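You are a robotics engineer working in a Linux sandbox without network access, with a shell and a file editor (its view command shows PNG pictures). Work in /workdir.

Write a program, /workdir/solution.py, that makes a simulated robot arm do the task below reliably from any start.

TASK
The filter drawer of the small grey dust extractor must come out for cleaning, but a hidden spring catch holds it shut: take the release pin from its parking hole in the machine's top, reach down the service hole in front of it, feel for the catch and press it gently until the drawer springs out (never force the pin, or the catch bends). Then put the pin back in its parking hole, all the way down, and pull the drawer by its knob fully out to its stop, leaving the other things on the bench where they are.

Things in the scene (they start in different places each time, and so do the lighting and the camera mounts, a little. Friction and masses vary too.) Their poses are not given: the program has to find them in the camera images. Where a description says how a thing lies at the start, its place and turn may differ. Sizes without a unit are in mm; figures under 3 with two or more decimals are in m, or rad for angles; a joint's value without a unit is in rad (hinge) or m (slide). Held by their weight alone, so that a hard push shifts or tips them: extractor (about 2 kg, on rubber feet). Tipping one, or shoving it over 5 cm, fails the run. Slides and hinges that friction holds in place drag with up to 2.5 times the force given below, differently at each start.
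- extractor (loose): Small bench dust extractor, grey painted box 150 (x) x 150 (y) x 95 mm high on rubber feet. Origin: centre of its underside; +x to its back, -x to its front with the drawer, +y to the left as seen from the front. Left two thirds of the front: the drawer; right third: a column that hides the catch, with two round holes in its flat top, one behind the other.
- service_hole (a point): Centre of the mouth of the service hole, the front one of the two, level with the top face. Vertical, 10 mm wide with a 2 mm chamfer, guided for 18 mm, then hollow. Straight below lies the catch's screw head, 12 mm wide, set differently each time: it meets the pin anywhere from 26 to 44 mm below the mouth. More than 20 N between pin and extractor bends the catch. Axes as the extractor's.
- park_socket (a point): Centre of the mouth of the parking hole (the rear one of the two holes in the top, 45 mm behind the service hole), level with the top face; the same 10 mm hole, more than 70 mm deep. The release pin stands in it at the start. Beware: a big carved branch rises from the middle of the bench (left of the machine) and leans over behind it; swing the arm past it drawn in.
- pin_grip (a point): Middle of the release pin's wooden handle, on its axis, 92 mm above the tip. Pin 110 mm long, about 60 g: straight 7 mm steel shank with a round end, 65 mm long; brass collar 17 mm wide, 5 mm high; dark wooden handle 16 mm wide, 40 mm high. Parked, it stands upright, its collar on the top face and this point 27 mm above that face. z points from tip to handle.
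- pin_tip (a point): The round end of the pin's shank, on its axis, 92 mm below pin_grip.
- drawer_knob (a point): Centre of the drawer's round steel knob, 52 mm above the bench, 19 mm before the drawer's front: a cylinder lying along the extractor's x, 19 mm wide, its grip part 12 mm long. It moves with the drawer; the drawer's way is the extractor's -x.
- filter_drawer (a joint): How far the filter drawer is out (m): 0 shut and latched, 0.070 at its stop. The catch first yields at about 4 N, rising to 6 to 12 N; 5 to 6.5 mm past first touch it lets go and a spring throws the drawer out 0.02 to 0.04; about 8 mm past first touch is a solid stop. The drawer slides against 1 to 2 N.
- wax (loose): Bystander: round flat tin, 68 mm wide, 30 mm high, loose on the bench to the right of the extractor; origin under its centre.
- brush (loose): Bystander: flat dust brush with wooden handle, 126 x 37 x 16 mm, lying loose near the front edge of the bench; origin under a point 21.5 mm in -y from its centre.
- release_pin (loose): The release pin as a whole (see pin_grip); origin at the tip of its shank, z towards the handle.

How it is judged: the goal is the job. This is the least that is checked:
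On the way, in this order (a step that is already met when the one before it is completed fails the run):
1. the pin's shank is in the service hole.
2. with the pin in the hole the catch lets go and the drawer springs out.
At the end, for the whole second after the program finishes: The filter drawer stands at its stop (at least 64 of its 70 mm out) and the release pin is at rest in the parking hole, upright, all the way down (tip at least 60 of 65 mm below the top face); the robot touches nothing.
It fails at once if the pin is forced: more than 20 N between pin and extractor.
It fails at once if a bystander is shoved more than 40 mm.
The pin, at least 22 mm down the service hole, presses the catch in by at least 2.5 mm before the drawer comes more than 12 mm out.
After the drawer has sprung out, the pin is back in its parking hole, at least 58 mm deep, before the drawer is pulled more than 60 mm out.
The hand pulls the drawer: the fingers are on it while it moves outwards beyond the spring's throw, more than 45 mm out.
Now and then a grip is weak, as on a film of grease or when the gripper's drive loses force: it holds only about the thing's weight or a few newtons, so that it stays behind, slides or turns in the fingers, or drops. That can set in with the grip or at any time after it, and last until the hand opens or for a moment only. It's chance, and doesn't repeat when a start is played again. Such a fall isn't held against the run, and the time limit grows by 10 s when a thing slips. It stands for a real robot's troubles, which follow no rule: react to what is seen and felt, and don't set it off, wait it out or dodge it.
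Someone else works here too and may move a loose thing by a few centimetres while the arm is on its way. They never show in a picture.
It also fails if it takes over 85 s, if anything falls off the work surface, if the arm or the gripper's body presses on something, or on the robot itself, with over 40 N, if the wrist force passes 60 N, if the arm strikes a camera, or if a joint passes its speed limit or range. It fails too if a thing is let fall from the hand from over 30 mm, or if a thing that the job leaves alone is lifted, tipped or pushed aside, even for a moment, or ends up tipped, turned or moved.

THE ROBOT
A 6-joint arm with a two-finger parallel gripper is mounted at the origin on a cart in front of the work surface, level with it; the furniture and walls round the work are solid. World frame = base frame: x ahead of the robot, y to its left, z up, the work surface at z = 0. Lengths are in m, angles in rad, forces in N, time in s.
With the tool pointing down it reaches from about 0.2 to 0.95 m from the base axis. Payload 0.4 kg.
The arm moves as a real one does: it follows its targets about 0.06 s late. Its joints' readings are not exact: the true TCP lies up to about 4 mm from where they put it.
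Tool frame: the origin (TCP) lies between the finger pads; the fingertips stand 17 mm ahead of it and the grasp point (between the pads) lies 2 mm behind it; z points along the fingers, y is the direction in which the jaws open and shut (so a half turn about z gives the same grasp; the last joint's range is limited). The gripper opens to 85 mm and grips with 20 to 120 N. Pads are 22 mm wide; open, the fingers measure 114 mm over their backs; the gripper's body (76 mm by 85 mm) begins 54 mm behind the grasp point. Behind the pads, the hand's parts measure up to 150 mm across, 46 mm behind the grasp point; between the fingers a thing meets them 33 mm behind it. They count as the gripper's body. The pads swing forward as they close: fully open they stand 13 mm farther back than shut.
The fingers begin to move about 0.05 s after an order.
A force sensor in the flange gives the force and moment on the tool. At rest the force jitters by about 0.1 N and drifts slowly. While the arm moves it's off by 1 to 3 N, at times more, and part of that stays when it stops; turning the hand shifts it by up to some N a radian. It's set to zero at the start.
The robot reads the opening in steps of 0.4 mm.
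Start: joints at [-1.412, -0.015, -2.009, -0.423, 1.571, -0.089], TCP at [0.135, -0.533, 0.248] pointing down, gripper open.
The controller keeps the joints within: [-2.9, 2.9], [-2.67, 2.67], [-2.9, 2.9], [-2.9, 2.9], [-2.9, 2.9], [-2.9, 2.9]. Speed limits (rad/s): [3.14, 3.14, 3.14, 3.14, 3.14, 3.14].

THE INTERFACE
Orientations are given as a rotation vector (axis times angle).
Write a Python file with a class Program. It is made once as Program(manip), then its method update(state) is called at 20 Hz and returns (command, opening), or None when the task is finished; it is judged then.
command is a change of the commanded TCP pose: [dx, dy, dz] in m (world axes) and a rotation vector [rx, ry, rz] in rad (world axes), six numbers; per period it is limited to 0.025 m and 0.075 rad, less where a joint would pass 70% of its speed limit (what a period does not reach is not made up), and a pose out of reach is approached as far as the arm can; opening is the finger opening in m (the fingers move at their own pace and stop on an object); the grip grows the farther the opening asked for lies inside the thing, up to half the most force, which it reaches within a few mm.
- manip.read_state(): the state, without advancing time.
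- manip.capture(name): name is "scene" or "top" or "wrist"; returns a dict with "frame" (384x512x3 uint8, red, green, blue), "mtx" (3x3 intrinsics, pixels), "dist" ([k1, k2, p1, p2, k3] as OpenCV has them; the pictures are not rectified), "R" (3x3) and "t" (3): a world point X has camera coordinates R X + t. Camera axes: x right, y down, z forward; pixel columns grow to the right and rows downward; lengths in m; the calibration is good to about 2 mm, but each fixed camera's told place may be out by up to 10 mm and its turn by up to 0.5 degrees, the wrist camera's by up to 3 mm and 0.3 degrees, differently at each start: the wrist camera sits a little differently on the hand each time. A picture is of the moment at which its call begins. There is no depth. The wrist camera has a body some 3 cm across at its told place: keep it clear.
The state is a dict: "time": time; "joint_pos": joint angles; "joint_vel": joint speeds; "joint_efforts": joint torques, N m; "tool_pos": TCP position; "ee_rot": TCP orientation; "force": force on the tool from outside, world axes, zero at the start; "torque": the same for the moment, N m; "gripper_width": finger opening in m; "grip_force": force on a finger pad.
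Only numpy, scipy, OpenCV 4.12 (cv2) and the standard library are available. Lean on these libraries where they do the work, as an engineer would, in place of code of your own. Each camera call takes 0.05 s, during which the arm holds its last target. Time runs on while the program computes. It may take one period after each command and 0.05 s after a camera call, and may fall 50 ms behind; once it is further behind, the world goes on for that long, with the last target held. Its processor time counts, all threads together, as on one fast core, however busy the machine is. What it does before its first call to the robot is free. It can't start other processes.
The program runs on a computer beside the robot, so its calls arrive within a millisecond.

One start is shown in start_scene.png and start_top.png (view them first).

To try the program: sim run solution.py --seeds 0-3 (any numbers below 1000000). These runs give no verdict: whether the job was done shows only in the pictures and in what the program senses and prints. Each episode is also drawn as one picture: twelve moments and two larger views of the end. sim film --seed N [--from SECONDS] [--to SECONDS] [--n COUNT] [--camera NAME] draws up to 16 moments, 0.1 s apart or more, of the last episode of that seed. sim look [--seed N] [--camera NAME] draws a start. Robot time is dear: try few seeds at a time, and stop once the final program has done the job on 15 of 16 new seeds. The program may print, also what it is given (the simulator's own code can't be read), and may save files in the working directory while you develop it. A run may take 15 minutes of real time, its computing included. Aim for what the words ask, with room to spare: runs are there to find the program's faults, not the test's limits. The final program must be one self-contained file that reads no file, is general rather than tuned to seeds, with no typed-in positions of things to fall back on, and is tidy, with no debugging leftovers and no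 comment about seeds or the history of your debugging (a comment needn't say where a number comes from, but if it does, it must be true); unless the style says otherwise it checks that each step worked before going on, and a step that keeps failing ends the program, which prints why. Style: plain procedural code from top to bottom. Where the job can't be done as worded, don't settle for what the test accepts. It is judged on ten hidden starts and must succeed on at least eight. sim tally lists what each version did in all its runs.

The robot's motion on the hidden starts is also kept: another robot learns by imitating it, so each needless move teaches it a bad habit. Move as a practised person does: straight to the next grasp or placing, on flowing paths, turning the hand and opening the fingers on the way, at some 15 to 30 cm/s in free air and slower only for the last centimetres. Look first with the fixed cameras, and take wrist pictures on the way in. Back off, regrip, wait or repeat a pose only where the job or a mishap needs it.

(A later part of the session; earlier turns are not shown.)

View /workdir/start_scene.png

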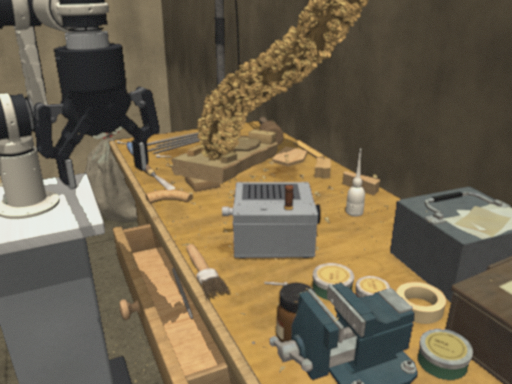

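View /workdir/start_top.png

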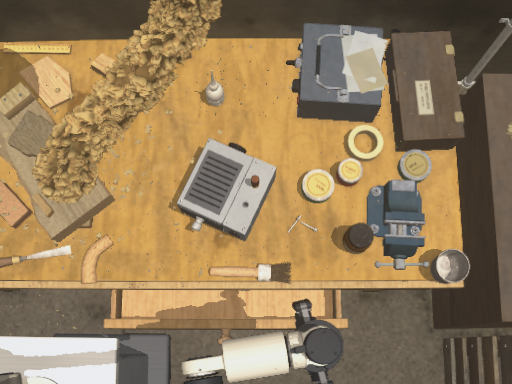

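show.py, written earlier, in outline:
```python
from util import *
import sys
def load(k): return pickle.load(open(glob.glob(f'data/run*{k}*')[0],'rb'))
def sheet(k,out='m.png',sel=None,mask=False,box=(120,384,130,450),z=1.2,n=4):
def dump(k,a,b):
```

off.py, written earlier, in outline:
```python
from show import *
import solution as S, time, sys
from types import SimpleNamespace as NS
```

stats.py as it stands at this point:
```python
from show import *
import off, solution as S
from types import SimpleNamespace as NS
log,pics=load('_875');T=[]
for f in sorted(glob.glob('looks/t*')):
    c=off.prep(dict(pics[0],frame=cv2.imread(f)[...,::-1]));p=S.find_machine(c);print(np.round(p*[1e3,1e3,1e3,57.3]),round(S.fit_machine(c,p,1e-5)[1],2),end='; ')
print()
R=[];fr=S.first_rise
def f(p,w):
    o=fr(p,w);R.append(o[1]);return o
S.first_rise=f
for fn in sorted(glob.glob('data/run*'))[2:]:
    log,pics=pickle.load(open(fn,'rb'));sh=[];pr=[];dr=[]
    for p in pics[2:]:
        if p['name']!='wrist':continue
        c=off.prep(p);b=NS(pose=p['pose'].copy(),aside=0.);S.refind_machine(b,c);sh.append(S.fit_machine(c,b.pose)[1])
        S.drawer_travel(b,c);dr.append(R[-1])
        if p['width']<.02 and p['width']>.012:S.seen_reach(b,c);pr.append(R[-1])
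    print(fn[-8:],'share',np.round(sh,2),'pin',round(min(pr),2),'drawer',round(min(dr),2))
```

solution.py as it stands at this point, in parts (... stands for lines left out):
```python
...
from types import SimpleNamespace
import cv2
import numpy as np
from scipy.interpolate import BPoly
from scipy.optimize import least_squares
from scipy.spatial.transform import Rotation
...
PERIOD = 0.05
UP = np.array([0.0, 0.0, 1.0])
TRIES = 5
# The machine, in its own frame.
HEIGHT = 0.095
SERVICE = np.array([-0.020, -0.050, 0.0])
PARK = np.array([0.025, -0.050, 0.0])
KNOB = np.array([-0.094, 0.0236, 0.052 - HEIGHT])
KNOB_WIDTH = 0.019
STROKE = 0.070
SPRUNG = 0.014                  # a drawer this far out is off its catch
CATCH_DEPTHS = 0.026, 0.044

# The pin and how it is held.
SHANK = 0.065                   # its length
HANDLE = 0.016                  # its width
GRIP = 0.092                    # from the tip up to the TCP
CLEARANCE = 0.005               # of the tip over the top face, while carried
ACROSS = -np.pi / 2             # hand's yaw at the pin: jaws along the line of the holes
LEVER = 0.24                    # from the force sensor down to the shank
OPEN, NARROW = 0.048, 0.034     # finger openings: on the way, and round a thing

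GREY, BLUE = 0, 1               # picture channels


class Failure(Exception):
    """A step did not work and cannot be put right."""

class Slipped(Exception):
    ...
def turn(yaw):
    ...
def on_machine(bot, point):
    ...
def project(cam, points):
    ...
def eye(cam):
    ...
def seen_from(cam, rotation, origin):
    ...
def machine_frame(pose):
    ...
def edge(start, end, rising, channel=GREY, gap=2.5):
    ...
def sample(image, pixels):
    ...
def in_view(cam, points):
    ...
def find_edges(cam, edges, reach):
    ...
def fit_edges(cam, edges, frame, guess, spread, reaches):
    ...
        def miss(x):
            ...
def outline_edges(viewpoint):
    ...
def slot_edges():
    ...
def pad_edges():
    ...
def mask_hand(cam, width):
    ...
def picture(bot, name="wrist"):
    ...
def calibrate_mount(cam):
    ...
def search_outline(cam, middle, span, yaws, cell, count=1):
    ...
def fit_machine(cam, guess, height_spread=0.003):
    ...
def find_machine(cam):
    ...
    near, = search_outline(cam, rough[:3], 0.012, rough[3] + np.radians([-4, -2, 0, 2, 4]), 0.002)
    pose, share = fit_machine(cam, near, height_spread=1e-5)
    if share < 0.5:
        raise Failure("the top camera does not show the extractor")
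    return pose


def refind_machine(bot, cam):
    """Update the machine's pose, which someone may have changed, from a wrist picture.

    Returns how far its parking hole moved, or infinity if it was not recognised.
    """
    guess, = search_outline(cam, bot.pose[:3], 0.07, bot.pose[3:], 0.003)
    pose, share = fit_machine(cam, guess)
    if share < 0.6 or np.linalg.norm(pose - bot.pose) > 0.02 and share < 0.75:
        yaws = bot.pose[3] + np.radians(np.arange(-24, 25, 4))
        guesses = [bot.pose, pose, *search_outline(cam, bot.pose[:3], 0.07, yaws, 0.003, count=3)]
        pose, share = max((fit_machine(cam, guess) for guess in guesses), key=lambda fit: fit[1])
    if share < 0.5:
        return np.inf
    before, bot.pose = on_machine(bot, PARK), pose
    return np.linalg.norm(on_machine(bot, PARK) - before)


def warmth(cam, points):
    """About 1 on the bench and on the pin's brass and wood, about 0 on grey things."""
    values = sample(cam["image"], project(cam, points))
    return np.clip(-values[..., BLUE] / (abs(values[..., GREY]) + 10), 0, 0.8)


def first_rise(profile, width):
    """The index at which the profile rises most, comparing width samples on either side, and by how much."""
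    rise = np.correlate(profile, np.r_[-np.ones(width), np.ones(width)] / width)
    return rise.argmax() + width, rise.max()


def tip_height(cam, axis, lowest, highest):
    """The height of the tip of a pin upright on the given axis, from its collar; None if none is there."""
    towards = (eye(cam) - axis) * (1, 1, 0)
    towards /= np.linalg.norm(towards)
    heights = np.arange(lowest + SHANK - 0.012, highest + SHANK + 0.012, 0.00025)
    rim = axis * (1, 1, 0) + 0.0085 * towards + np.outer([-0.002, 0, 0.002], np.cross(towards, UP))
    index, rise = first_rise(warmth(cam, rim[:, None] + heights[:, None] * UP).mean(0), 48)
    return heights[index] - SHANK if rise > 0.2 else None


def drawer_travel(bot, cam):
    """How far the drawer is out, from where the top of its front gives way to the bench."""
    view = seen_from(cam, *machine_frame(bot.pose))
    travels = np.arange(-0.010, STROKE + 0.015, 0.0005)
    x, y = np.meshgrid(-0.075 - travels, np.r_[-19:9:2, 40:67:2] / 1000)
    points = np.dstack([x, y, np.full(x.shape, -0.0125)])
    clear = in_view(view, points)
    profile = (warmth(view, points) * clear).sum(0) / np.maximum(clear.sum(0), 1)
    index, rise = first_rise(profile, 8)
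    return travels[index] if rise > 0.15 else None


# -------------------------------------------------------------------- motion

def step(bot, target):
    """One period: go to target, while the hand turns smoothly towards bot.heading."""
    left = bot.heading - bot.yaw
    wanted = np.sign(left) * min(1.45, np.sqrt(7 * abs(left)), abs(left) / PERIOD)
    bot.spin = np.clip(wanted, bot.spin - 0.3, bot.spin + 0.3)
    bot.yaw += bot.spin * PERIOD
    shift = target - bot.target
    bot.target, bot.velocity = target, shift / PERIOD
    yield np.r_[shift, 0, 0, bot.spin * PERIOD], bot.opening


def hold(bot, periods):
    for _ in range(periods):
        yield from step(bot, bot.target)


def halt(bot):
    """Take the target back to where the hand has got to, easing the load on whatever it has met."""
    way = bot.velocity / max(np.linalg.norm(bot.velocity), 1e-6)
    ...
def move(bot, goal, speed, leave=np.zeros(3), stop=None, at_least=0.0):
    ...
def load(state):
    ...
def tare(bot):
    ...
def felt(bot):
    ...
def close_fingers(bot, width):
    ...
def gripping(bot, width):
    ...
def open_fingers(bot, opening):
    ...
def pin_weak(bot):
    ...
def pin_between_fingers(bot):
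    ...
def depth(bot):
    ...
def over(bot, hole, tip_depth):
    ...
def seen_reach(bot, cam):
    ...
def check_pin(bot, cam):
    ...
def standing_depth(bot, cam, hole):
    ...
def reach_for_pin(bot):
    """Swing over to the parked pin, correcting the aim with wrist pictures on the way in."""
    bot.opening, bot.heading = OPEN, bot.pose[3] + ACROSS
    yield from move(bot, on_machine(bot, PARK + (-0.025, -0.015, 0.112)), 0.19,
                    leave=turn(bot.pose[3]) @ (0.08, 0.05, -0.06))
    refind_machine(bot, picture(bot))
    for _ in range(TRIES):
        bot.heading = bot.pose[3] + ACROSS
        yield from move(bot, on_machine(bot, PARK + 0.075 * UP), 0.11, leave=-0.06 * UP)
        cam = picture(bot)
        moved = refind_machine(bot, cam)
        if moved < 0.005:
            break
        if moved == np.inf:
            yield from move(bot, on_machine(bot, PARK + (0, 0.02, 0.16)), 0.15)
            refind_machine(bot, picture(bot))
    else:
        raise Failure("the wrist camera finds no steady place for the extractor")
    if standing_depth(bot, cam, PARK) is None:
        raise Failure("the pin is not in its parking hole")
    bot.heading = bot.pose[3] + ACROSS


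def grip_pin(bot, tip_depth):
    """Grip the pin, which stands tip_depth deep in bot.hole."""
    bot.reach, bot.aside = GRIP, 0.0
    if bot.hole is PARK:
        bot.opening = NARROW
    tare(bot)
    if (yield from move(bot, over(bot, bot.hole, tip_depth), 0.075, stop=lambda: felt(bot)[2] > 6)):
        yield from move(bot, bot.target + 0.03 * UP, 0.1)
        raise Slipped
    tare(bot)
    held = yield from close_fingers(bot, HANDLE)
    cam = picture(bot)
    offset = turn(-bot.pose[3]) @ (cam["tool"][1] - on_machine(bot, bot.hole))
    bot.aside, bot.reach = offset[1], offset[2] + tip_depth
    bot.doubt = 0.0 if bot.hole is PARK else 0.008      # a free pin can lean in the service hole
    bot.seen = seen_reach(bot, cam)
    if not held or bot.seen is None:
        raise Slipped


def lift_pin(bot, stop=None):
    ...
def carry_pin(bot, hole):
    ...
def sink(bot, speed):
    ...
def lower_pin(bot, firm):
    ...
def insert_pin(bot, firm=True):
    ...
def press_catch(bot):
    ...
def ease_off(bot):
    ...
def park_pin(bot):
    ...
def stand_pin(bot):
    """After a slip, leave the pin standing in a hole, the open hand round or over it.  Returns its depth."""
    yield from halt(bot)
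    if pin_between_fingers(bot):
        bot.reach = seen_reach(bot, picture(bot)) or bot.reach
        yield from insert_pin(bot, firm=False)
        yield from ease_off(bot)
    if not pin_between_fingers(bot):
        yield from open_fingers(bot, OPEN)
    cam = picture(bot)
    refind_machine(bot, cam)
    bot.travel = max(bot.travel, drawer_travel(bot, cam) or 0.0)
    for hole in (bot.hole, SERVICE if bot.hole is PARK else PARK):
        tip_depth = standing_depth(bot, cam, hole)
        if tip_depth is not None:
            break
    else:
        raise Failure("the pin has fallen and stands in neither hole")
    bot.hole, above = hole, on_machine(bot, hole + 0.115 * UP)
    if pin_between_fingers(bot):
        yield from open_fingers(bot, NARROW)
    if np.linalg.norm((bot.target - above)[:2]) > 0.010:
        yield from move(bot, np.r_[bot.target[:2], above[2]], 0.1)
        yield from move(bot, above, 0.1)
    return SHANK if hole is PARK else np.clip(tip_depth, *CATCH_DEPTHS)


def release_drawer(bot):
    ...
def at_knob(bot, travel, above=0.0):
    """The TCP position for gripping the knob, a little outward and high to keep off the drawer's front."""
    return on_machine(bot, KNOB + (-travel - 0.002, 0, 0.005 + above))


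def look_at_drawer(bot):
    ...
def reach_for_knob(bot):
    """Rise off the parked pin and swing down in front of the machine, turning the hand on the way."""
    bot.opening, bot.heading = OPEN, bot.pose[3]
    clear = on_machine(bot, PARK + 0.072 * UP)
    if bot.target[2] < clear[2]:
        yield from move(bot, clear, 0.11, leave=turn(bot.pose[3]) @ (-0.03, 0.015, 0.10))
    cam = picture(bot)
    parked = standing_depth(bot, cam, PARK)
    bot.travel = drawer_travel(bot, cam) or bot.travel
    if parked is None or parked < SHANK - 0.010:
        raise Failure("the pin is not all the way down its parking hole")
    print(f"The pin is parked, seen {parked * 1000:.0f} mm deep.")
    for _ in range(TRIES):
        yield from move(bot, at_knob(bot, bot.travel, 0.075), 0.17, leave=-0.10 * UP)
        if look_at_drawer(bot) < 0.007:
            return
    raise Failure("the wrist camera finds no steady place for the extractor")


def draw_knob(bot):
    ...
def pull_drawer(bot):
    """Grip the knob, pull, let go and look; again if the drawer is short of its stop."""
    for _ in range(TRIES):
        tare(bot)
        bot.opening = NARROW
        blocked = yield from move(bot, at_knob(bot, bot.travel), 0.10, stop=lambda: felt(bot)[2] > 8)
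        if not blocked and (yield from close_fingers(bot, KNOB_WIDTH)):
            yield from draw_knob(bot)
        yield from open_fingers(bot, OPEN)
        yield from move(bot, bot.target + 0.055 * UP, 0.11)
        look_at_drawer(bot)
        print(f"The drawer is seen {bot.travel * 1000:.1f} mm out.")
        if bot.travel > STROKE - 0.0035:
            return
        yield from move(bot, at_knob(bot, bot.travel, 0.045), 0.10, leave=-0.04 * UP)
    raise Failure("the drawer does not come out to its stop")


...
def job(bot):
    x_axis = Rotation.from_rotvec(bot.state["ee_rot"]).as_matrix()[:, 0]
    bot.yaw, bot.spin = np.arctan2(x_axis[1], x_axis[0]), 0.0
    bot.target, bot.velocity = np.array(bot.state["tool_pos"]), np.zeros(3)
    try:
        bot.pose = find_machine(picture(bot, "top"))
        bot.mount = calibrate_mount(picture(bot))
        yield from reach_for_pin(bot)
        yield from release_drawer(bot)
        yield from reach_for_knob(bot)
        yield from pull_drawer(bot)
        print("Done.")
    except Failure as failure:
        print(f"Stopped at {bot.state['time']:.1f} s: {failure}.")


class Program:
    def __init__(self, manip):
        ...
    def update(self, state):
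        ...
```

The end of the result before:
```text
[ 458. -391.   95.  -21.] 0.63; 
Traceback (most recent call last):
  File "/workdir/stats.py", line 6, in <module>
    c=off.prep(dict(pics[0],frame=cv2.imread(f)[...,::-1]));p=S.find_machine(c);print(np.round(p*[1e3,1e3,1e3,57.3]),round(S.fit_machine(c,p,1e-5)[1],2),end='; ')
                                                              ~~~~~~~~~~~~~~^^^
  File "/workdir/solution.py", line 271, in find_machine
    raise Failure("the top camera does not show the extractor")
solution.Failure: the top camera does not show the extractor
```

```bash
cd /workdir; cat > st2.py <<'E'
from show import *
import off, solution as S
log,pics=load('_875');T=[]
for f in sorted(glob.glob('looks/t*')):
    c=off.prep(dict(pics[0],frame=cv2.imread(f)[...,::-1]));ax=c['R'][2];mid=S.eye(c)+ax*(.095-S.eye(c)[2])/ax[2]
    r,=S.search_outline(c,mid,.26,np.radians(np.arange(-65,30,6)),.006);n,=S.search_outline(c,r[:3],.012,r[3]+np.radians([-4,-2,0,2,4]),.002)
    p,q=S.fit_machine(c,n,1e-5);p2,q2=S.fit_machine(c,n,.05);print(f,np.round(p*[1e3,1e3,1e3,57.3]),round(q,2),round(p2[2],3),round(q2,2))
    im=c['frame'][...,::-1].copy()
    for u in S.project(S.seen_from(c,*S.machine_frame(p)),S.outline_edges(np.array([0,0,1]))[::3,:3]):cv2.circle(im,tuple(np.rint(u).astype(int)),0,(0,0,255))
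    T.append(im[80:280,110:360])
cv2.imwrite('m.png',np.vstack([np.hstack(T[i:i+6]) for i in range(0,30,6)]))
for fn in sorted(glob.glob('data/run*')):
    c=off.prep(pickle.load(open(fn,'rb'))[1][0]);print(round(S.fit_machine(c,S.find_machine(c),1e-5)[1],2),end=' ')
E
python3 st2.py; sed -i '/looks\/t/,/^print()/d' stats.py; python3 stats.py
```

View /workdir/m.png

```text
looks/t100.png [ 458. -391.   95.  -21.] 0.63 0.065 0.89
looks/t101.png [ 482. -378.   95.  -15.] 0.32 0.051 0.89
looks/t102.png [ 467. -424.   95.  -21.] 0.82 0.075 0.93
looks/t103.png [ 435. -421.   95.  -15.] 0.57 0.062 0.88
looks/t104.png [ 475. -440.   95.  -31.] 0.91 0.091 0.9
looks/t105.png [ 516. -334.   95.  -18.] 0.7 0.07 0.88
looks/t106.png [ 439. -326.   95.  -21.] 0.79 0.079 0.87
looks/t107.png [ 449. -389.   95.  -20.] 0.61 0.066 0.88
looks/t108.png [ 464. -432.   95.  -28.] 0.83 0.081 0.88
looks/t109.png [ 488. -337.   95.  -22.] 0.79 0.081 0.86
looks/t110.png [ 444. -400.   95.  -22.] 0.69 0.07 0.89
looks/t111.png [ 413. -416.   95.  -21.] 0.88 0.097 0.88
looks/t112.png [ 411. -365.   95.  -30.] 0.7 0.069 0.85
looks/t113.png [ 466. -413.   95.  -19.] 0.65 0.064 0.94
looks/t114.png [ 483. -421.   95.  -17.] 0.82 0.076 0.91
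looks/t115.png [ 461. -344.   95.  -19.] 0.75 0.074 0.89
looks/t116.png [ 409. -316.   95.  -13.] 0.91 0.089 0.89
looks/t117.png [ 494. -410.   95.  -22.] 0.67 0.066 0.95
looks/t118.png [ 457. -364.   95.  -23.] 0.54 0.061 0.91
looks/t119.png [ 430. -316.   95.  -22.] 0.63 0.065 0.87
looks/t120.png [ 469. -403.   95.  -17.] 0.75 0.073 0.92
looks/t121.png [ 483. -344.   95.  -11.] 0.31 0.048 0.89
looks/t122.png [ 481. -407.   95.  -18.] 0.88 0.082 0.9
looks/t123.png [ 497. -386.   95.  -26.] 0.84 0.076 0.91
looks/t124.png [ 474. -382.   95.  -23.] 0.59 0.066 0.87
looks/t125.png [ 482. -451.   95.  -25.] 0.89 0.08 0.92
looks/t126.png [ 458. -364.   95.  -12.] 0.91 0.09 0.9
looks/t127.png [ 419. -395.   95.  -14.] 0.92 0.085 0.94
looks/t128.png [ 501. -320.   95.  -20.] 0.96 0.087 0.95
looks/t129.png [ 400. -372.   95.  -11.] 0.9 0.086 0.88
0.96 0.93 0.93 0.96 0.94 0.88 0.88 0.98 0.96 0.91 0.92 0.96 0.91 0.96 0.96 _493.pkl share [0.85 0.8  0.56 0.65 0.67 0.62 0.65 0.59 0.5  0.72 0.89 0.77] pin 0.64 drawer 0.0
_754.pkl share [0.94 0.93 0.83 0.85 0.83 0.81 0.81 0.84 0.84 0.81 0.79 0.74 0.77 0.92 0.98 0.79] pin 0.53 drawer 0.02
_424.pkl share [0.93 0.92 0.78 0.83 0.84 0.84 0.84 0.84 0.83 0.82 0.8  0.79 0.81 0.76 0.79 0.88 0.85 0.75] pin 0.64 drawer 0.0
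_189.pkl share [0.8  0.82 0.63 0.71 0.74 0.7  0.7  0.67 0.63 0.78 0.75 0.69] pin 0.61 drawer 0.01
_331.pkl share [0.91 0.9  0.82 0.81 0.85 0.82 0.8  0.71 0.76 0.9  0.91 0.76] pin 0.6 drawer 0.0
_895.pkl share [0.93 0.93 0.82 0.84 0.85 0.78 0.83 0.75 0.77 0.9  0.96 0.74] pin 0.68 drawer 0.0
_567.pkl share [0.96 0.94 0.81 0.84 0.89 0.83 0.85 0.82 0.78 0.92 0.84 0.71] pin 0.53 drawer 0.0
_074.pkl share [0.92 0.91 0.78 0.77 0.86 0.91 0.86 0.86 0.86 0.8  0.82 0.73 0.79 0.83 0.91 0.68] pin 0.12 drawer 0.01
_111.pkl share [0.92 0.89 0.81 0.8  0.87 0.87 0.81 0.78 0.84 0.8  0.8  0.66 0.77 0.86 0.89 0.75] pin 0.61 drawer 0.01
_545.pkl share [0.97 0.91 0.64 0.83 0.9  0.82 0.85 0.83 0.89 0.9  0.88 0.83 0.74] pin 0.34 drawer 0.42
_255.pkl share [0.93 0.92 0.82 0.82 0.82 0.8  0.83 0.85 0.86 0.87 0.77 0.78 0.74 0.8  0.9  0.94 0.77] pin 0.41 drawer 0.0
_567.pkl share [0.95 0.94 0.81 0.85 0.89 0.91 0.9  0.89 0.89 0.85 0.85 0.8  0.77 0.91 0.84 0.73] pin 0.52 drawer 0.0
_487.pkl share [0.89 0.87 0.81 0.83 0.81 0.8  0.81 0.82 0.85 0.78 0.79 0.73 0.78 0.81 0.68 0.73 0.73] pin 0.65 drawer 0.0
```

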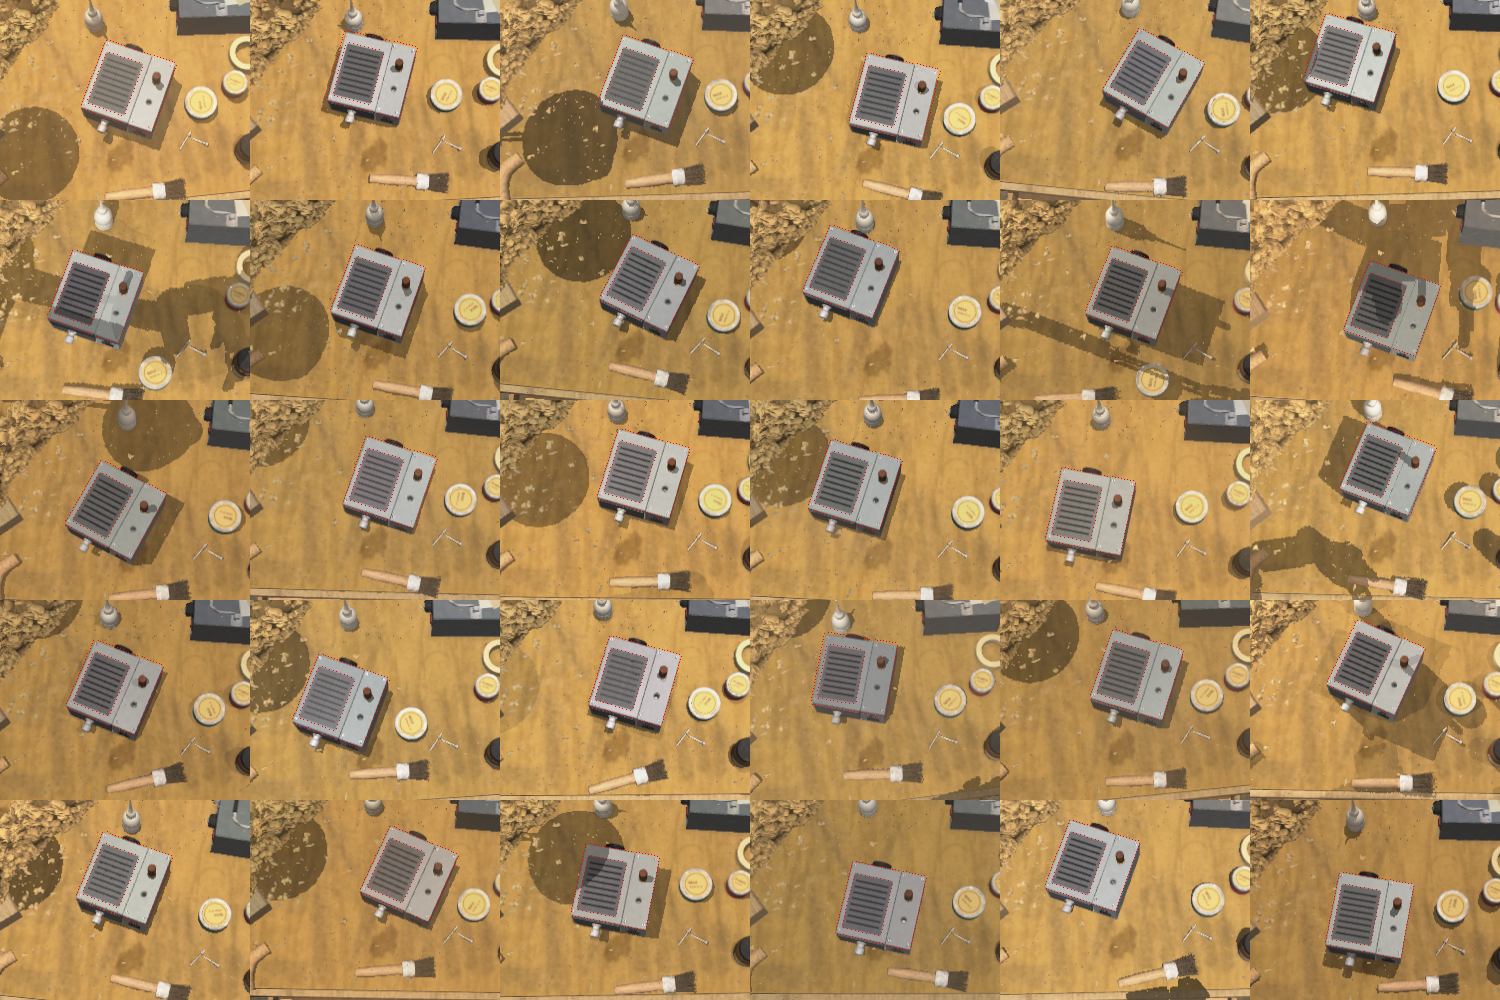

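```bash
cd /workdir; python3 - <<'E'
s=open('solution.py').read()
def rep(a,b):
    global s
    assert s.count(a)==1,a
    s=s.replace(a,b)
rep('''def first_rise(profile, width):
    """The index at which the profile rises most, comparing width samples on either side, and by how much."""
    rise = np.correlate(profile, np.r_[-np.ones(width), np.ones(width)] / width)
''','''def steepest_rise(profile, width):
    """Where a profile (NaN where hidden) rises most, over width samples each side, and by how much."""
    rise = np.nan_to_num(np.correlate(profile, np.r_[-np.ones(width), np.ones(width)] / width))
''')
s=s.replace("first_rise(","steepest_rise(")
rep("""    profile = (warmth(view, points) * clear).sum(0) / np.maximum(clear.sum(0), 1)
""","""    count = clear.sum(0)
    profile = (warmth(view, points) * clear).sum(0) / np.where(count >= 3, count, np.nan)
""")
rep("gives way to the bench.","gives way to the bench; None if hidden.")
rep("""    bot.travel = max(bot.travel, drawer_travel(bot, cam) or 0.0)
""","""    if bot.hole is SERVICE:
        bot.travel = drawer_travel(bot, cam) or bot.travel
""")
rep("SPRUNG = 0.014 ","SPRUNG = 0.012 ")
open('solution.py','w').write(s)
E
cat > st3.py <<'E'
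from show import *
import off, solution as S
from types import SimpleNamespace as NS
for fn in sorted(glob.glob('data/run*'))[2:]:
    log,pics=pickle.load(open(fn,'rb'));dr=[]
    for p in pics[2:]:
        if p['name']!='wrist':continue
        c=off.prep(p);b=NS(pose=p['pose'].copy(),aside=0.);d=S.drawer_travel(b,c);dr.append('-' if d is None else '%.0f'%(d*1e3))
    print(fn[-8:],*dr)
E
python3 st3.py
cat solution.py dbg.py > f_M.py; cat >> f_M.py <<'E'
_fm, _rk = find_machine, reach_for_knob
def find_machine(cam): return _fm(cam) + [0.025, -0.03, 0, 0.14]
_dt = drawer_travel
def drawer_travel(bot, cam):
    d = _dt(bot, cam)
    if bot.heading == bot.pose[3] and not hasattr(bot, 'shoved'):
        bot.shoved = True; bot.pose = bot.pose + [0.025, 0.02, 0, -0.1]
    return d
E
sim run f_M.py --seeds 12
```

```text
_493.pkl 12 7 9 6 4 16 22 21 20 - 22 71
_754.pkl -6 7 9 9 9 9 9 6 4 19 23 23 22 - 24 72
_424.pkl 12 7 9 7 4 4 4 5 5 4 13 16 18 16 16 - 17 71
_189.pkl - 7 8 6 3 16 20 20 19 - 21 71
_331.pkl 2 7 9 6 3 19 24 24 24 - 24 71
_895.pkl 2 6 9 6 4 21 25 25 24 - 26 71
_567.pkl -6 6 8 5 4 17 21 21 20 - 22 71
_074.pkl - 6 8 6 3 3 4 4 4 21 25 25 24 - 25 71
_111.pkl - 6 9 6 6 6 8 6 3 19 24 24 24 - 25 71
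_545.pkl 16 7 9 6 4 15 19 18 19 19 19 19 71
_255.pkl - 7 9 6 3 19 23 23 23 23 23 24 23 23 - 24 71
_567.pkl -6 6 8 5 4 4 4 4 4 18 21 21 20 - 22 71
_487.pkl -6 7 9 9 9 9 8 6 4 13 17 16 16 - 17 54 70
seed 12: ran (17.65 s)
  peaks (forces smoothed over 0.04 s; joint_speed as a share of its limit): {'wrist_N': 17.3, 'joint_speed': 0.5}
  printed:
       t 2.4 refind 52.8 [ 527.31 -325.78   92.6   -23.54]
       t 2.9 refind 11.9 [ 538.2  -330.55   92.69  -23.56]
       t 3.1 refind 0.2 [ 538.16 -330.62   92.88  -23.6 ]
       t 4.9 refind 0.2 [ 538.28 -330.62   92.72  -23.58]
    The catch, felt 28 mm down, let go under 8.6 N.
       t 8.4 refind 0.4 [ 537.88 -330.86   92.99  -23.44]
    The pin is parked, seen 64 mm deep.
       t 13.0 refind 27.7 [ 537.26 -329.94   94.09  -23.5 ]
       t 13.4 refind 1.1 [ 536.91 -330.63   93.31  -23.58]
       t 16.2 refind 0.4 [ 536.23 -330.46   93.28  -23.26]
    The drawer is seen 70.0 mm out.
    Done.
    /workdir/data/run_1799220440_198.pkl max cpu [0.09 0.09 0.22 0.33]
seed 12 drawn, picture: /workdir/pics/film_20_12.png
1 run
```

```bash
cd /workdir; python3 -c "
from show import *
plot(['_198']);dump('_198',13.2,15.5)"
```

View /workdir/m.png

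```text
13.20 [ 472.2 -240.9  126. ] [13.8  7.7 -4.5] d 60.9 F [-0.   0.6  0.1] w 48.1 g 0
13.25 [ 466.8 -243.6  126.3] [16.4 11.1 -8.5] d 60.7 F [-0.3  0.5 -0.9] w 48.1 g 0
13.30 [ 460.  -248.7  129.8] [15.6 10.7 -7. ] d 57.1 F [-0.3  0.7 -1. ] w 48.1 g 0
13.35 [ 452.8 -255.   134.2] [11.5  6.8 -1.2] d 52.7 F [-0.4  0.6  0.7] w 48.1 g 0
13.40 [ 446.1 -261.9  137. ] [5.4 0.3 5.9] d 49.9 F [-0.8  0.1  1.5] w 48.1 g 0
13.45 [ 442.6 -264.4  136.3] [ 2.5 -1.8  9.6] d 49.9 F [0.2 0.  0. ] w 48.1 g 0
13.55 [ 440.6 -264.   131.6] [ 0.9 -1.   9.9] d 54.6 F [0.1 0.2 0.3] w 48.1 g 0
13.60 [ 441.3 -263.9  128.8] [ 2.  -0.6 12.8] d 57.3 F [0.2 0.1 0. ] w 42.0 g 0
13.65 [ 441.2 -263.3  123.8] [ 2.2  0.3 14.2] d 62.4 F [ 0.1  0.2 -0.3] w 35.2 g 0
13.70 [ 441.3 -262.5  117.8] [ 2.4  1.2 15.5] d 68.4 F [0.2 0.3 0.1] w 34.1 g 0
13.75 [ 441.1 -262.5  111.3] [ 2.2  1.1 16.6] d 74.9 F [-0.   0.1  0.1] w 34.1 g 0
13.80 [ 440.6 -263.   104.1] [ 1.6  0.5 17.2] d 82.1 F [0.  0.1 0.3] w 34.1 g 0
13.85 [ 440.4 -263.1   96.4] [ 1.3  0.3 17.1] d 89.8 F [0.2 0.2 0.5] w 34.1 g 0
13.90 [ 440.3 -263.1   88.5] [ 0.9  0.1 16.2] d 97.6 F [0.1 0.2 0.4] w 34.1 g 0
13.95 [ 440.2 -263.1   80.9] [ 0.6 -0.1 14.5] d 105.3 F [ 0.1  0.3 -0.1] w 34.1 g 0
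14.00 [ 440.1 -263.1   73.8] [ 0.3 -0.3 12.1] d 112.4 F [ 0.2  0.3 -0.7] w 34.1 g 0
14.05 [ 440.  -263.1   67.6] [ 0.1 -0.4  9.3] d 118.5 F [ 0.   0.2 -0.1] w 34.1 g 0
14.10 [ 440.  -263.1   62.7] [-0.  -0.5  6.4] d 123.5 F [ 0.   0.2 -0.3] w 34.1 g 0
14.15 [ 440.  -263.3   59.2] [-0.1 -0.7  3.7] d 127.0 F [ 0.1  0.2 -1. ] w 34.1 g 0
14.20 [ 440.  -263.5   57.1] [-0.1 -0.9  1.8] d 129.1 F [ 0.1  0.2 -1.1] w 34.1 g 0
14.25 [ 440.  -263.8   56.2] [-0.  -1.2  0.9] d 129.9 F [ 0.   0.1 -1.3] w 34.1 g 0
14.30 [ 440.  -264.1   56.1] [ 0.  -1.5  0.8] d 130.0 F [ 0.1  0.1 -0.3] w 34.1 g 0
14.35 [ 440.  -264.3   56.2] [-0.  -1.7  0.8] d 130.0 F [ 0.1  0.2 -0.4] w 28.0 g 0
14.40 [ 440.8 -263.1   56.1] [ 0.8 -0.5  0.8] d 130.0 F [0.9 1.4 0.2] w 20.8 g 0
14.45 [ 441.3 -262.4   56.3] [1.4 0.1 1. ] d 129.9 F [-2.7  0.8  5. ] w 16.2 g 58
14.50 [ 441.2 -262.4   56.2] [ 2.3 -0.3  0.9] d 129.9 F [-2.8  1.2  5.5] w 16.2 g 59
14.55 [ 441.2 -262.5   56.2] [ 4.3 -1.3  0.9] d 129.9 F [-1.7  1.3  4.8] w 16.2 g 59
14.60 [ 441.  -262.3   56.3] [ 7.5 -2.6  1. ] d 129.8 F [ 0.6 -1.7  1.6] w 16.2 g 58
14.65 [ 439.3 -261.6   56.3] [10.2 -3.8  1. ] d 129.8 F [ 0.9 -1.9  1.9] w 16.2 g 59
14.70 [ 436.1 -260.3   56.3] [12.2 -4.7  1. ] d 129.8 F [ 2.  -1.8  1. ] w 16.2 g 58
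14.75 [ 431.8 -258.4   56.4] [13.5 -5.3  1.1] d 129.7 F [ 2.8 -2.6 -0.1] w 16.2 g 59
14.80 [ 426.5 -256.2   56.4] [13.7 -5.4  1.1] d 129.7 F [ 2.9 -2.6  1.2] w 16.2 g 59
14.85 [ 420.9 -253.7   56.4] [12.8 -5.1  1.1] d 129.7 F [ 2.8 -2.6  0.9] w 16.2 g 59
14.90 [ 415.4 -251.4   56.4] [11.2 -4.4  1.1] d 129.7 F [ 2.7 -2.4  1.2] w 16.2 g 59
14.95 [ 410.4 -249.2   56.4] [ 8.9 -3.5  1.1] d 129.7 F [ 2.6 -2.1  1.6] w 16.2 g 59
15.00 [ 406.2 -247.5   56.4] [ 6.5 -2.5  1.1] d 129.8 F [ 2.2 -2.1  1.7] w 16.2 g 59
15.05 [ 403.3 -246.2   56.4] [ 4.5 -1.6  1.1] d 129.8 F [ 2.  -1.8  2.5] w 16.2 g 59
15.10 [ 401.3 -245.4   56.4] [ 3.4 -1.1  1.1] d 129.8 F [-0.2  0.1  0. ] w 16.2 g 59
15.15 [ 400.2 -244.9   56.4] [ 3.  -1.   1.1] d 129.8 F [-0.1 -0.1  0.1] w 16.2 g 59
15.20 [ 399.3 -244.5   56.4] [ 3.  -1.   1.1] d 129.8 F [-0.   0.   0.7] w 16.2 g 59
15.25 [ 398.5 -244.2   56.4] [ 3.  -1.   1.1] d 129.8 F [-0.   0.1  0.2] w 16.2 g 59
15.30 [ 397.7 -243.8   56.4] [ 3.  -1.   1.1] d 129.8 F [-0.   0.1  0.9] w 16.2 g 59
15.35 [ 396.9 -243.5   56.4] [ 3.  -1.   1.1] d 129.8 F [-0.1  0.1  1.3] w 16.2 g 59
15.40 [ 396.  -243.1   56.4] [ 3.  -1.   1.1] d 129.8 F [-0.1 -0.   0.8] w 16.2 g 59
15.45 [ 395.2 -242.7   56.4] [ 3.  -1.   1.1] d 129.8 F [-0.1 -0.1  1.4] w 16.2 g 59
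15.50 [ 394.8 -242.6   56.6] [0.1 0.2 1.3] d 129.6 F [ 4.6 -2.2 -4.6] w 16.2 g 59
```

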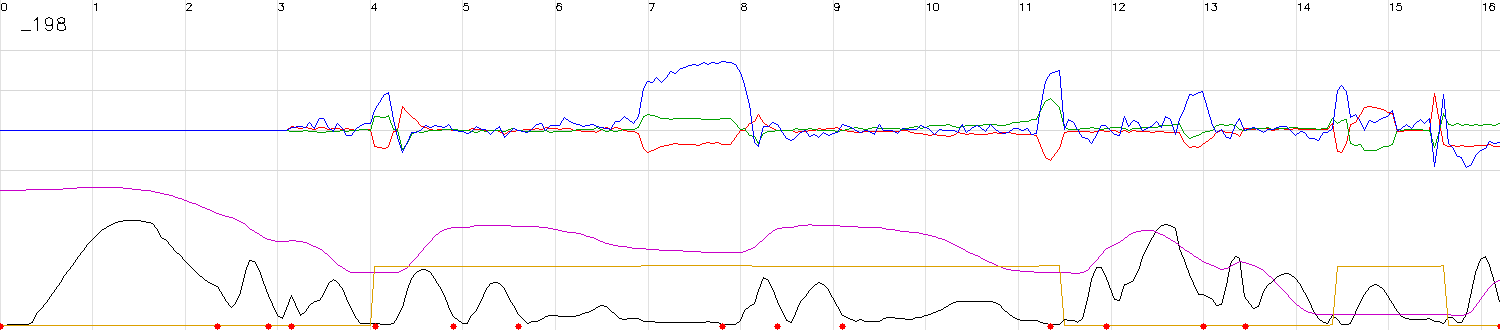

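```bash
cd /workdir; python3 -c "
from show import *
dump('_198',11.7,13.2)
log,pics=load('_198')
for l in log:
  if 12.2<l['time']<13.3: print(l['time'],l['force'],l['joint_efforts'],l['joint_pos'])
F=np.array([np.linalg.norm(l['force']) for l in log]);print(F.max(),log[F.argmax()]['time'])"; sim film --seed 12 --from 12.2 --to 13.3 --n 12 --camera top
```

```text
11.70 [ 539.4 -387.9  120.5] [ -3.    0.4 -16.2] d 65.4 F [-0.2  0.2 -0.9] w 47.7 g 0
11.75 [ 539.3 -388.2  124.3] [ -3.4   0.5 -20.8] d 61.6 F [-0.2  0.2 -1.1] w 48.1 g 0
11.80 [ 539.7 -388.9  131.1] [ -2.8  -0.4 -21.9] d 54.7 F [-0.3  0.3 -1.7] w 48.1 g 0
11.85 [ 540.3 -389.8  139.8] [ -1.6  -1.9 -19.9] d 46.1 F [-0.2  0.2 -0.7] w 48.1 g 0
11.90 [ 540.5 -390.4  148.5] [ -0.5  -3.7 -16.5] d 37.4 F [-0.1  0.1  0.5] w 48.1 g 0
11.95 [ 540.  -390.4  155.9] [  0.1  -5.  -14.3] d 29.9 F [-0.2  0.2  0.6] w 48.1 g 0
12.05 [ 539.  -389.4  163.7] [  0.6  -6.3 -11.4] d 22.2 F [-0.1  0.3 -0.6] w 48.1 g 0
12.10 [ 537.9 -388.2  166.9] [  1.4  -8.7 -12.4] d 18.9 F [-0.3  0.3 -0.6] w 48.1 g 0
12.15 [ 536.8 -387.6  172.9] [  2.9 -13.5  -9.6] d 12.9 F [-0.   0.2  1.6] w 48.1 g 0
12.20 [ 535.2 -384.9  178.3] [  4.7 -18.2  -6.5] d 7.5 F [-0.4 -0.1  0.4] w 48.1 g 0
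12.25 [ 532.8 -379.8  182.1] [  6.4 -22.4  -3.8] d 3.7 F [-0.   0.2  1.2] w 48.1 g 0
12.30 [ 529.5 -372.7  184.6] [  7.8 -26.3  -1.3] d 1.2 F [-0.2  0.2  0.9] w 48.1 g 0
12.35 [ 525.3 -363.4  185.7] [  8.7 -29.3   0.8] d 0.2 F [-0.2  0.3 -0. ] w 48.1 g 0
12.40 [ 520.6 -352.5  185.6] [  9.5 -31.5   2.8] d 0.3 F [-0.2  0.3  0.2] w 48.1 g 0
12.45 [ 515.6 -340.3  184.6] [ 10.2 -33.    4.9] d 1.2 F [-0.3  0.3  0.5] w 48.1 g 0
12.50 [ 510.3 -327.1  182.7] [ 10.4 -33.3   6.8] d 3.1 F [-0.2  0.4  1. ] w 48.1 g 0
12.55 [ 504.8 -313.5  179.8] [ 10.2 -32.6   8.3] d 6.0 F [-0.2  0.5  0.3] w 48.1 g 0
12.60 [ 499.4 -299.8  176.1] [  9.7 -30.7   9.4] d 9.7 F [-0.3  0.6  1.7] w 48.1 g 0
12.65 [ 494.5 -286.2  171.7] [  8.9 -27.5  10.2] d 14.1 F [-0.4  0.6  1.3] w 48.1 g 0
12.70 [ 490.3 -273.   166.9] [  8.2 -22.9  10.7] d 19.0 F [-0.3  0.7 -0.6] w 48.1 g 0
12.75 [ 485.3 -264.   161.7] [  5.9 -20.3  11. ] d 24.1 F [-0.3  0.8  1.3] w 48.1 g 0
12.80 [ 480.8 -257.1  156.4] [  3.1 -17.9  11.1] d 29.4 F [-1.6 -0.4  2.7] w 48.1 g 0
12.85 [ 477.4 -252.3  151.5] [  0.8 -15.7  11.4] d 34.3 F [-2.2 -1.   4.4] w 48.1 g 0
12.90 [ 475.  -248.9  146.9] [ -1.2 -13.3  11.8] d 39.0 F [-2.1 -0.8  4.3] w 48.1 g 0
12.95 [ 473.9 -247.   142.8] [ -2.2 -11.6  12.8] d 43.0 F [-2.2 -0.7  4.7] w 48.1 g 0
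13.00 [ 473.4 -246.1  138.3] [ -2.1 -10.4  12.7] d 48.6 F [-1.8 -0.3  4.8] w 48.1 g 0
13.10 [ 472.7 -244.1  130.8] [ 0.4 -6.1  6.6] d 56.1 F [-0.9 -0.1  0.6] w 48.1 g 0
13.15 [ 473.3 -242.9  128.2] [ 7.  -0.4  1.9] d 58.8 F [-0.3  0.5 -0.3] w 48.1 g 0
13.20 [ 472.2 -240.9  126. ] [13.8  7.7 -4.5] d 60.9 F [-0.   0.6  0.1] w 48.1 g 0
12.25 [-0.7569 -0.7979  1.0097] [  2.0363 -23.4082   9.4079  -1.9534   0.1448  -0.1671] [-0.6926  0.3071 -1.8127 -0.5505  1.5655  0.5671]
12.3 [ 0.7897 -0.2076  0.6871] [  2.0067 -23.0805   9.3609  -2.2647   0.1367  -0.1741] [-0.6874  0.2891 -1.8298 -0.5497  1.5654  0.5013]
12.35 [ 0.3671 -1.0211 -0.2116] [  1.8668 -22.4627   9.4644  -3.2306   0.1111  -0.1582] [-0.6804  0.269  -1.8524 -0.5504  1.5654  0.4349]
12.4 [-0.4118 -0.9535  0.0184] [  1.6833 -22.146    9.6667  -3.2791   0.1353  -0.1576] [-0.6715  0.2473 -1.8801 -0.5555  1.5654  0.3716]
12.45 [-0.0672 -0.349   0.3576] [  1.4881 -21.2393   9.6483  -3.2667   0.1307  -0.1546] [-0.6611  0.2246 -1.9114 -0.564   1.5654  0.3097]
12.5 [ 0.176  -0.2935  0.8139] [  1.2313 -20.4036   9.7498  -3.2919   0.1354  -0.1514] [-0.6493  0.2016 -1.9453 -0.575   1.5655  0.2483]
12.55 [-0.608  -0.0023  0.1495] [  1.0233 -19.6311   9.8754  -3.3065   0.1324  -0.1651] [-0.6365  0.1794 -1.9805 -0.5878  1.5655  0.1885]
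12.6 [-1.3068  0.1632  1.522 ] [  1.0143 -18.8857  10.0424  -3.3692   0.1283  -0.1677] [-0.623   0.1588 -2.0156 -0.6021  1.5655  0.1292]
12.65 [ 0.0499 -0.8851  1.1148] [  1.0006 -18.1767  10.1636  -3.3936   0.1354  -0.1532] [-0.6087  0.1407 -2.0493 -0.6175  1.5655  0.0712]
12.7 [-0.5394  0.469  -0.8014] [ -0.7011 -17.5153  10.271   -3.4348   0.1255  -0.1558] [-0.5937  0.1258 -2.0806 -0.6336  1.5658  0.0164]
12.75 [-1.018  -0.53    1.1371] [  1.0528 -16.8426  10.2776  -3.4241   0.1592  -0.1604] [-0.5853  0.1145 -2.1084 -0.6502  1.5663 -0.0269]
12.8 [-8.4761 -7.8525  2.4645] [  6.2588 -15.5749  10.494   -3.3459   0.3742  -0.2293] [-0.5783  0.1075 -2.1322 -0.667   1.5632 -0.0661]
12.85 [-12.2008 -11.9551   4.2056] [  9.3678 -14.2384   9.9504  -3.1066   0.6411  -0.282 ] [-0.5737  0.1045 -2.1512 -0.6842  1.5616 -0.0979]
12.9 [-12.5266 -11.3825   4.132 ] [ 9.6314 -7.8471 10.2973 -3.1878  0.6714 -0.2921] [-0.5707  0.1046 -2.1658 -0.7003  1.5614 -0.1221]
12.95 [-13.6707 -11.3741   4.5051] [ 9.7022 -6.622   9.4309 -2.8417  0.6554 -0.217 ] [-0.5689  0.1079 -2.176  -0.7165  1.5616 -0.1374]
13.0 [-13.0238 -10.159    4.6287] [ 9.0978 -7.1109  9.4713 -2.8588  0.6581 -0.176 ] [-0.5681  0.1147 -2.183  -0.7316  1.5619 -0.1424]
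13.1 [-4.8576 -4.8924  0.4135] [ 4.2937 -9.626   9.8466 -3.5948  0.534  -0.0743] [-0.566   0.1267 -2.1906 -0.7468  1.563  -0.1439]
13.15 [ 1.0424 -1.1825 -0.5106] [ -1.1167 -12.2719   9.0764  -3.458    0.1201  -0.1451] [-0.5649  0.1318 -2.1938 -0.7562  1.5667 -0.1446]
13.2 [ 1.888  -0.602  -0.0753] [ -5.0736 -20.9358   9.2377  -3.5126   0.0679  -0.1644] [-0.5647  0.1319 -2.1995 -0.7602  1.5718 -0.1515]
13.25 [ 1.4097 -1.3963 -1.0778] [ -1.4268 -21.8834  10.5625  -2.5009  -0.1412  -0.1658] [-0.5746  0.1239 -2.2073 -0.7583  1.5721 -0.1653]
18.34541957571138 12.95
picture: /workdir/pics/part_0_12.png
```

View /workdir/pics/part_0_12.png

```bash
cd /workdir; sim film --seed 12 --from 12.7 --to 13.0 --n 4 --camera scene; python3 -c "
from show import *
for fn in sorted(glob.glob('data/run*')):
  log,pics=pickle.load(open(fn,'rb'));l=log[-1];print(fn[-8:],pics[-3].get('pose'))"
```

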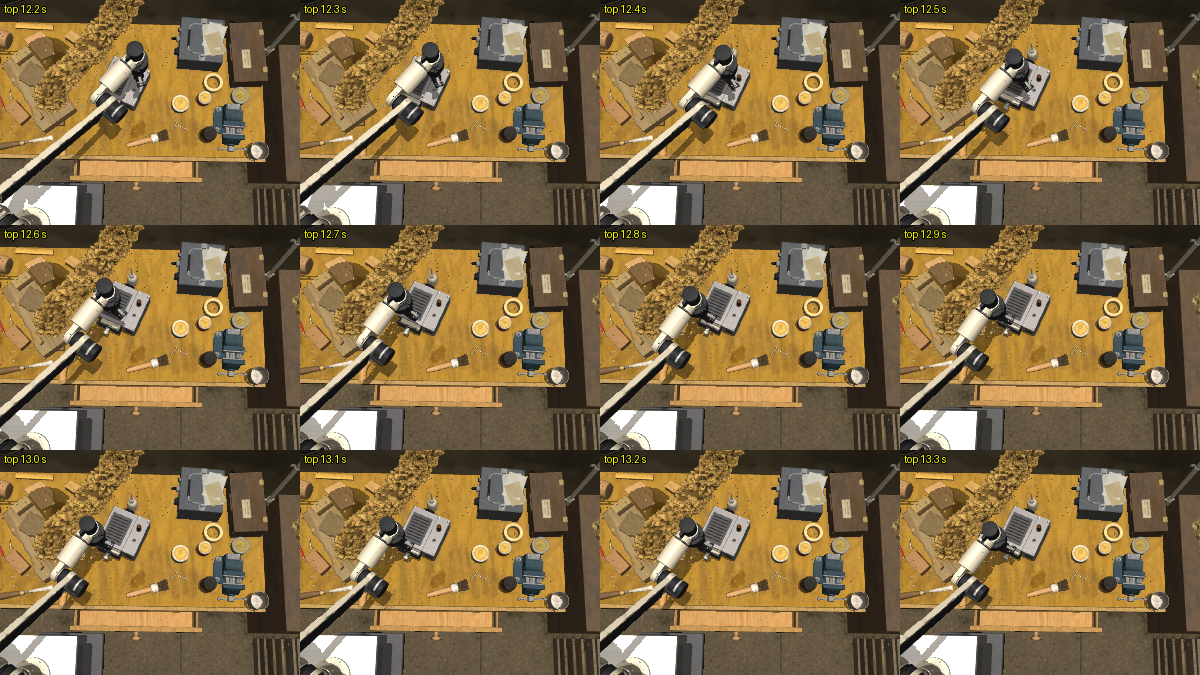

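```text
picture: /workdir/pics/part_1_12.png
_875.pkl None
_949.pkl None
_493.pkl [ 0.4914 -0.3327  0.0935 -0.4504]
_754.pkl [ 0.4975 -0.3184  0.0935 -0.2155]
_424.pkl [ 0.4528 -0.3397  0.0939 -0.4338]
_189.pkl [ 0.4537 -0.4159  0.094  -0.3072]
_331.pkl [ 0.4927 -0.4287  0.0934 -0.3856]
_895.pkl [ 0.463  -0.3913  0.0927 -0.3601]
_567.pkl [ 0.5202 -0.3864  0.0929 -0.4312]
_074.pkl [ 0.5203 -0.3753  0.0935 -0.3956]
_111.pkl [ 0.4745 -0.4014  0.093  -0.2598]
_545.pkl [ 0.5227 -0.4186  0.0937 -0.2537]
_255.pkl [ 0.4929 -0.4361  0.0936 -0.4177]
_567.pkl [ 0.5202 -0.3864  0.0928 -0.4314]
_487.pkl [ 0.4777 -0.4053  0.0947 -0.4446]
_198.pkl [ 0.5369 -0.3306  0.0933 -0.4116]
```

```bash
cd /workdir; python3 - <<'E'
s=open('solution.py').read()
def rep(a,b):
    global s
    assert s.count(a)==1,a
    s=s.replace(a,b)
a=s.index('def step(');b=s.index('def hold(')
s=s[:a]+'''def step(bot, target):
    """One period: go to target, while the hand turns smoothly to bot.heading and leans to bot.slant."""
    left = bot.heading - bot.yaw
    wanted = np.sign(left) * min(1.4, np.sqrt(7 * abs(left)), abs(left) / PERIOD)
    bot.spin = np.clip(wanted, bot.spin - 0.3, bot.spin + 0.3)
    bot.yaw += bot.spin * PERIOD
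    bot.lean += np.clip((bot.slant - bot.lean) / 4, -0.018, 0.018)
    rotation = Rotation.from_euler("ZYZ", [bot.heading, -bot.lean, bot.yaw - bot.heading])
    command = np.r_[target - bot.target, (rotation * bot.rotation.inv()).as_rotvec()]
    bot.target, bot.rotation, bot.velocity = target, rotation, command[:3] / PERIOD
    yield command, bot.opening


'''+s[b:]
rep("""    bot.target, bot.velocity = np.array(bot.state["tool_pos"]), np.zeros(3)
""","""    bot.rotation, bot.lean, bot.slant = Rotation.from_euler("z", bot.yaw), 0.0, 0.0
    bot.target, bot.velocity = np.array(bot.state["tool_pos"]), np.zeros(3)
""")
rep("if share < 0.6 or np.linalg.norm(pose - bot.pose) > 0.02 and share < 0.75:","if share < 0.6 or np.linalg.norm(pose - bot.pose) > 0.02:")
rep("""    cam = picture(bot)
    parked = standing_depth(bot, cam, PARK)
    bot.travel = drawer_travel(bot, cam) or bot.travel
""","""    parked = standing_depth(bot, picture(bot), PARK)
""")
rep("@ (-0.03, 0.015, 0.10))","@ (-0.04, 0, 0.10))")
rep("""mm deep.")
""","""mm deep.")
    bot.slant = KNOB_SLANT
""")
rep("""    refind_machine(bot, cam)
    tare(bot)
    goal""","""    refind_machine(bot, cam)
    if bot.hole is SERVICE:
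        bot.travel = drawer_travel(bot, cam) or bot.travel
    tare(bot)
    goal""")
rep("KNOB + (-travel - 0.002, 0, 0.005 + above)","KNOB + (-travel - 0.003 - above / 8, 0, 0.005 + above)")
rep("""LEVER = 0.24                    # from the force sensor down to the shank
OPEN, NARROW = 0.048, 0.034     # finger openings: on the way, and round a thing
""","""
# The hand.
LEVER = 0.24                    # from the force sensor down to the shank
OPEN, NARROW = 0.048, 0.034     # finger openings: on the way, and round a thing
KNOB_SLANT = 0.26               # leaning back at the knob keeps the wrist away from the branch
""")
rep("bot.target + 0.055 * UP, 0.11)","bot.target + turn(bot.pose[3]) @ (-0.007, 0, 0.055), 0.11)")
open('solution.py','w').write(s)
E
cat solution.py dbg.py > f_M.py; cat >> f_M.py <<'E'
_fm = find_machine
def find_machine(cam): return _fm(cam) + [0.025, -0.03, 0, 0.14]
_sd = standing_depth
def standing_depth(bot, cam, hole):
    d = _sd(bot, cam, hole)
    if bot.heading == bot.pose[3] and not hasattr(bot, 'shoved'):
        bot.shoved = True; bot.pose = bot.pose + [0.025, 0.02, 0, -0.1]
    return d
E
sim run f_M.py --seeds 12; cat solution.py dbg.py > dev.py; sim run dev.py --seeds 128
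```

```text
seed 12: ran (17.63 s, 0.13 s of it while the program computed)
  peaks (forces smoothed over 0.04 s; joint_speed as a share of its limit): {'wrist_N': 7.87, 'joint_speed': 0.49}
  printed:
       t 2.4 refind 41.0 [ 538.27 -330.66   92.74  -23.59]
       t 3.0 refind 0.2 [ 538.29 -330.49   92.58  -23.53]
       t 4.7 refind 0.2 [ 538.27 -330.65   92.74  -23.56]
    The catch, felt 29 mm down, let go under 8.0 N.
       t 8.3 refind 0.4 [ 537.92 -330.78   93.    -23.46]
    The pin is parked, seen 64 mm deep.
       t 12.9 refind 28.2 [ 536.73 -330.07   93.11  -23.43]
       t 13.4 refind 0.6 [ 536.87 -330.6    92.84  -23.52]
       t 16.2 refind 0.5 [ 536.2  -330.65   92.99  -23.31]
    The drawer is seen 70.5 mm out.
    Done.
    /workdir/data/run_1799220760_198.pkl max cpu [0.08 0.18 0.25 0.33]
seed 12 drawn, picture: /workdir/pics/film_21_12.png
1 run
seed 128: ran (17.25 s)
  peaks (forces smoothed over 0.04 s; joint_speed as a share of its limit): {'wrist_N': 8.57, 'joint_speed': 0.5}
  printed:
       t 2.1 refind 3.9 [ 512.07 -330.3    93.8   -20.52]
       t 2.6 refind 0.6 [ 512.4  -329.83   93.9   -20.49]
       t 4.4 refind 0.2 [ 512.39 -329.92   94.03  -20.57]
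    The catch, felt 35 mm down, let go under 8.6 N.
       t 8.4 refind 0.5 [ 511.82 -330.27   94.04  -20.37]
    The pin is parked, seen 65 mm deep.
       t 13.1 refind 1.2 [ 510.87 -329.69   94.28  -20.41]
       t 15.8 refind 0.8 [ 509.74 -329.68   94.23  -20.09]
    The drawer is seen 71.0 mm out.
    Done.
    /workdir/data/run_1799220830_835.pkl max cpu [0.08 0.09 0.14 0.17]
seed 128 drawn, picture: /workdir/pics/film_22_128.png
1 run
```

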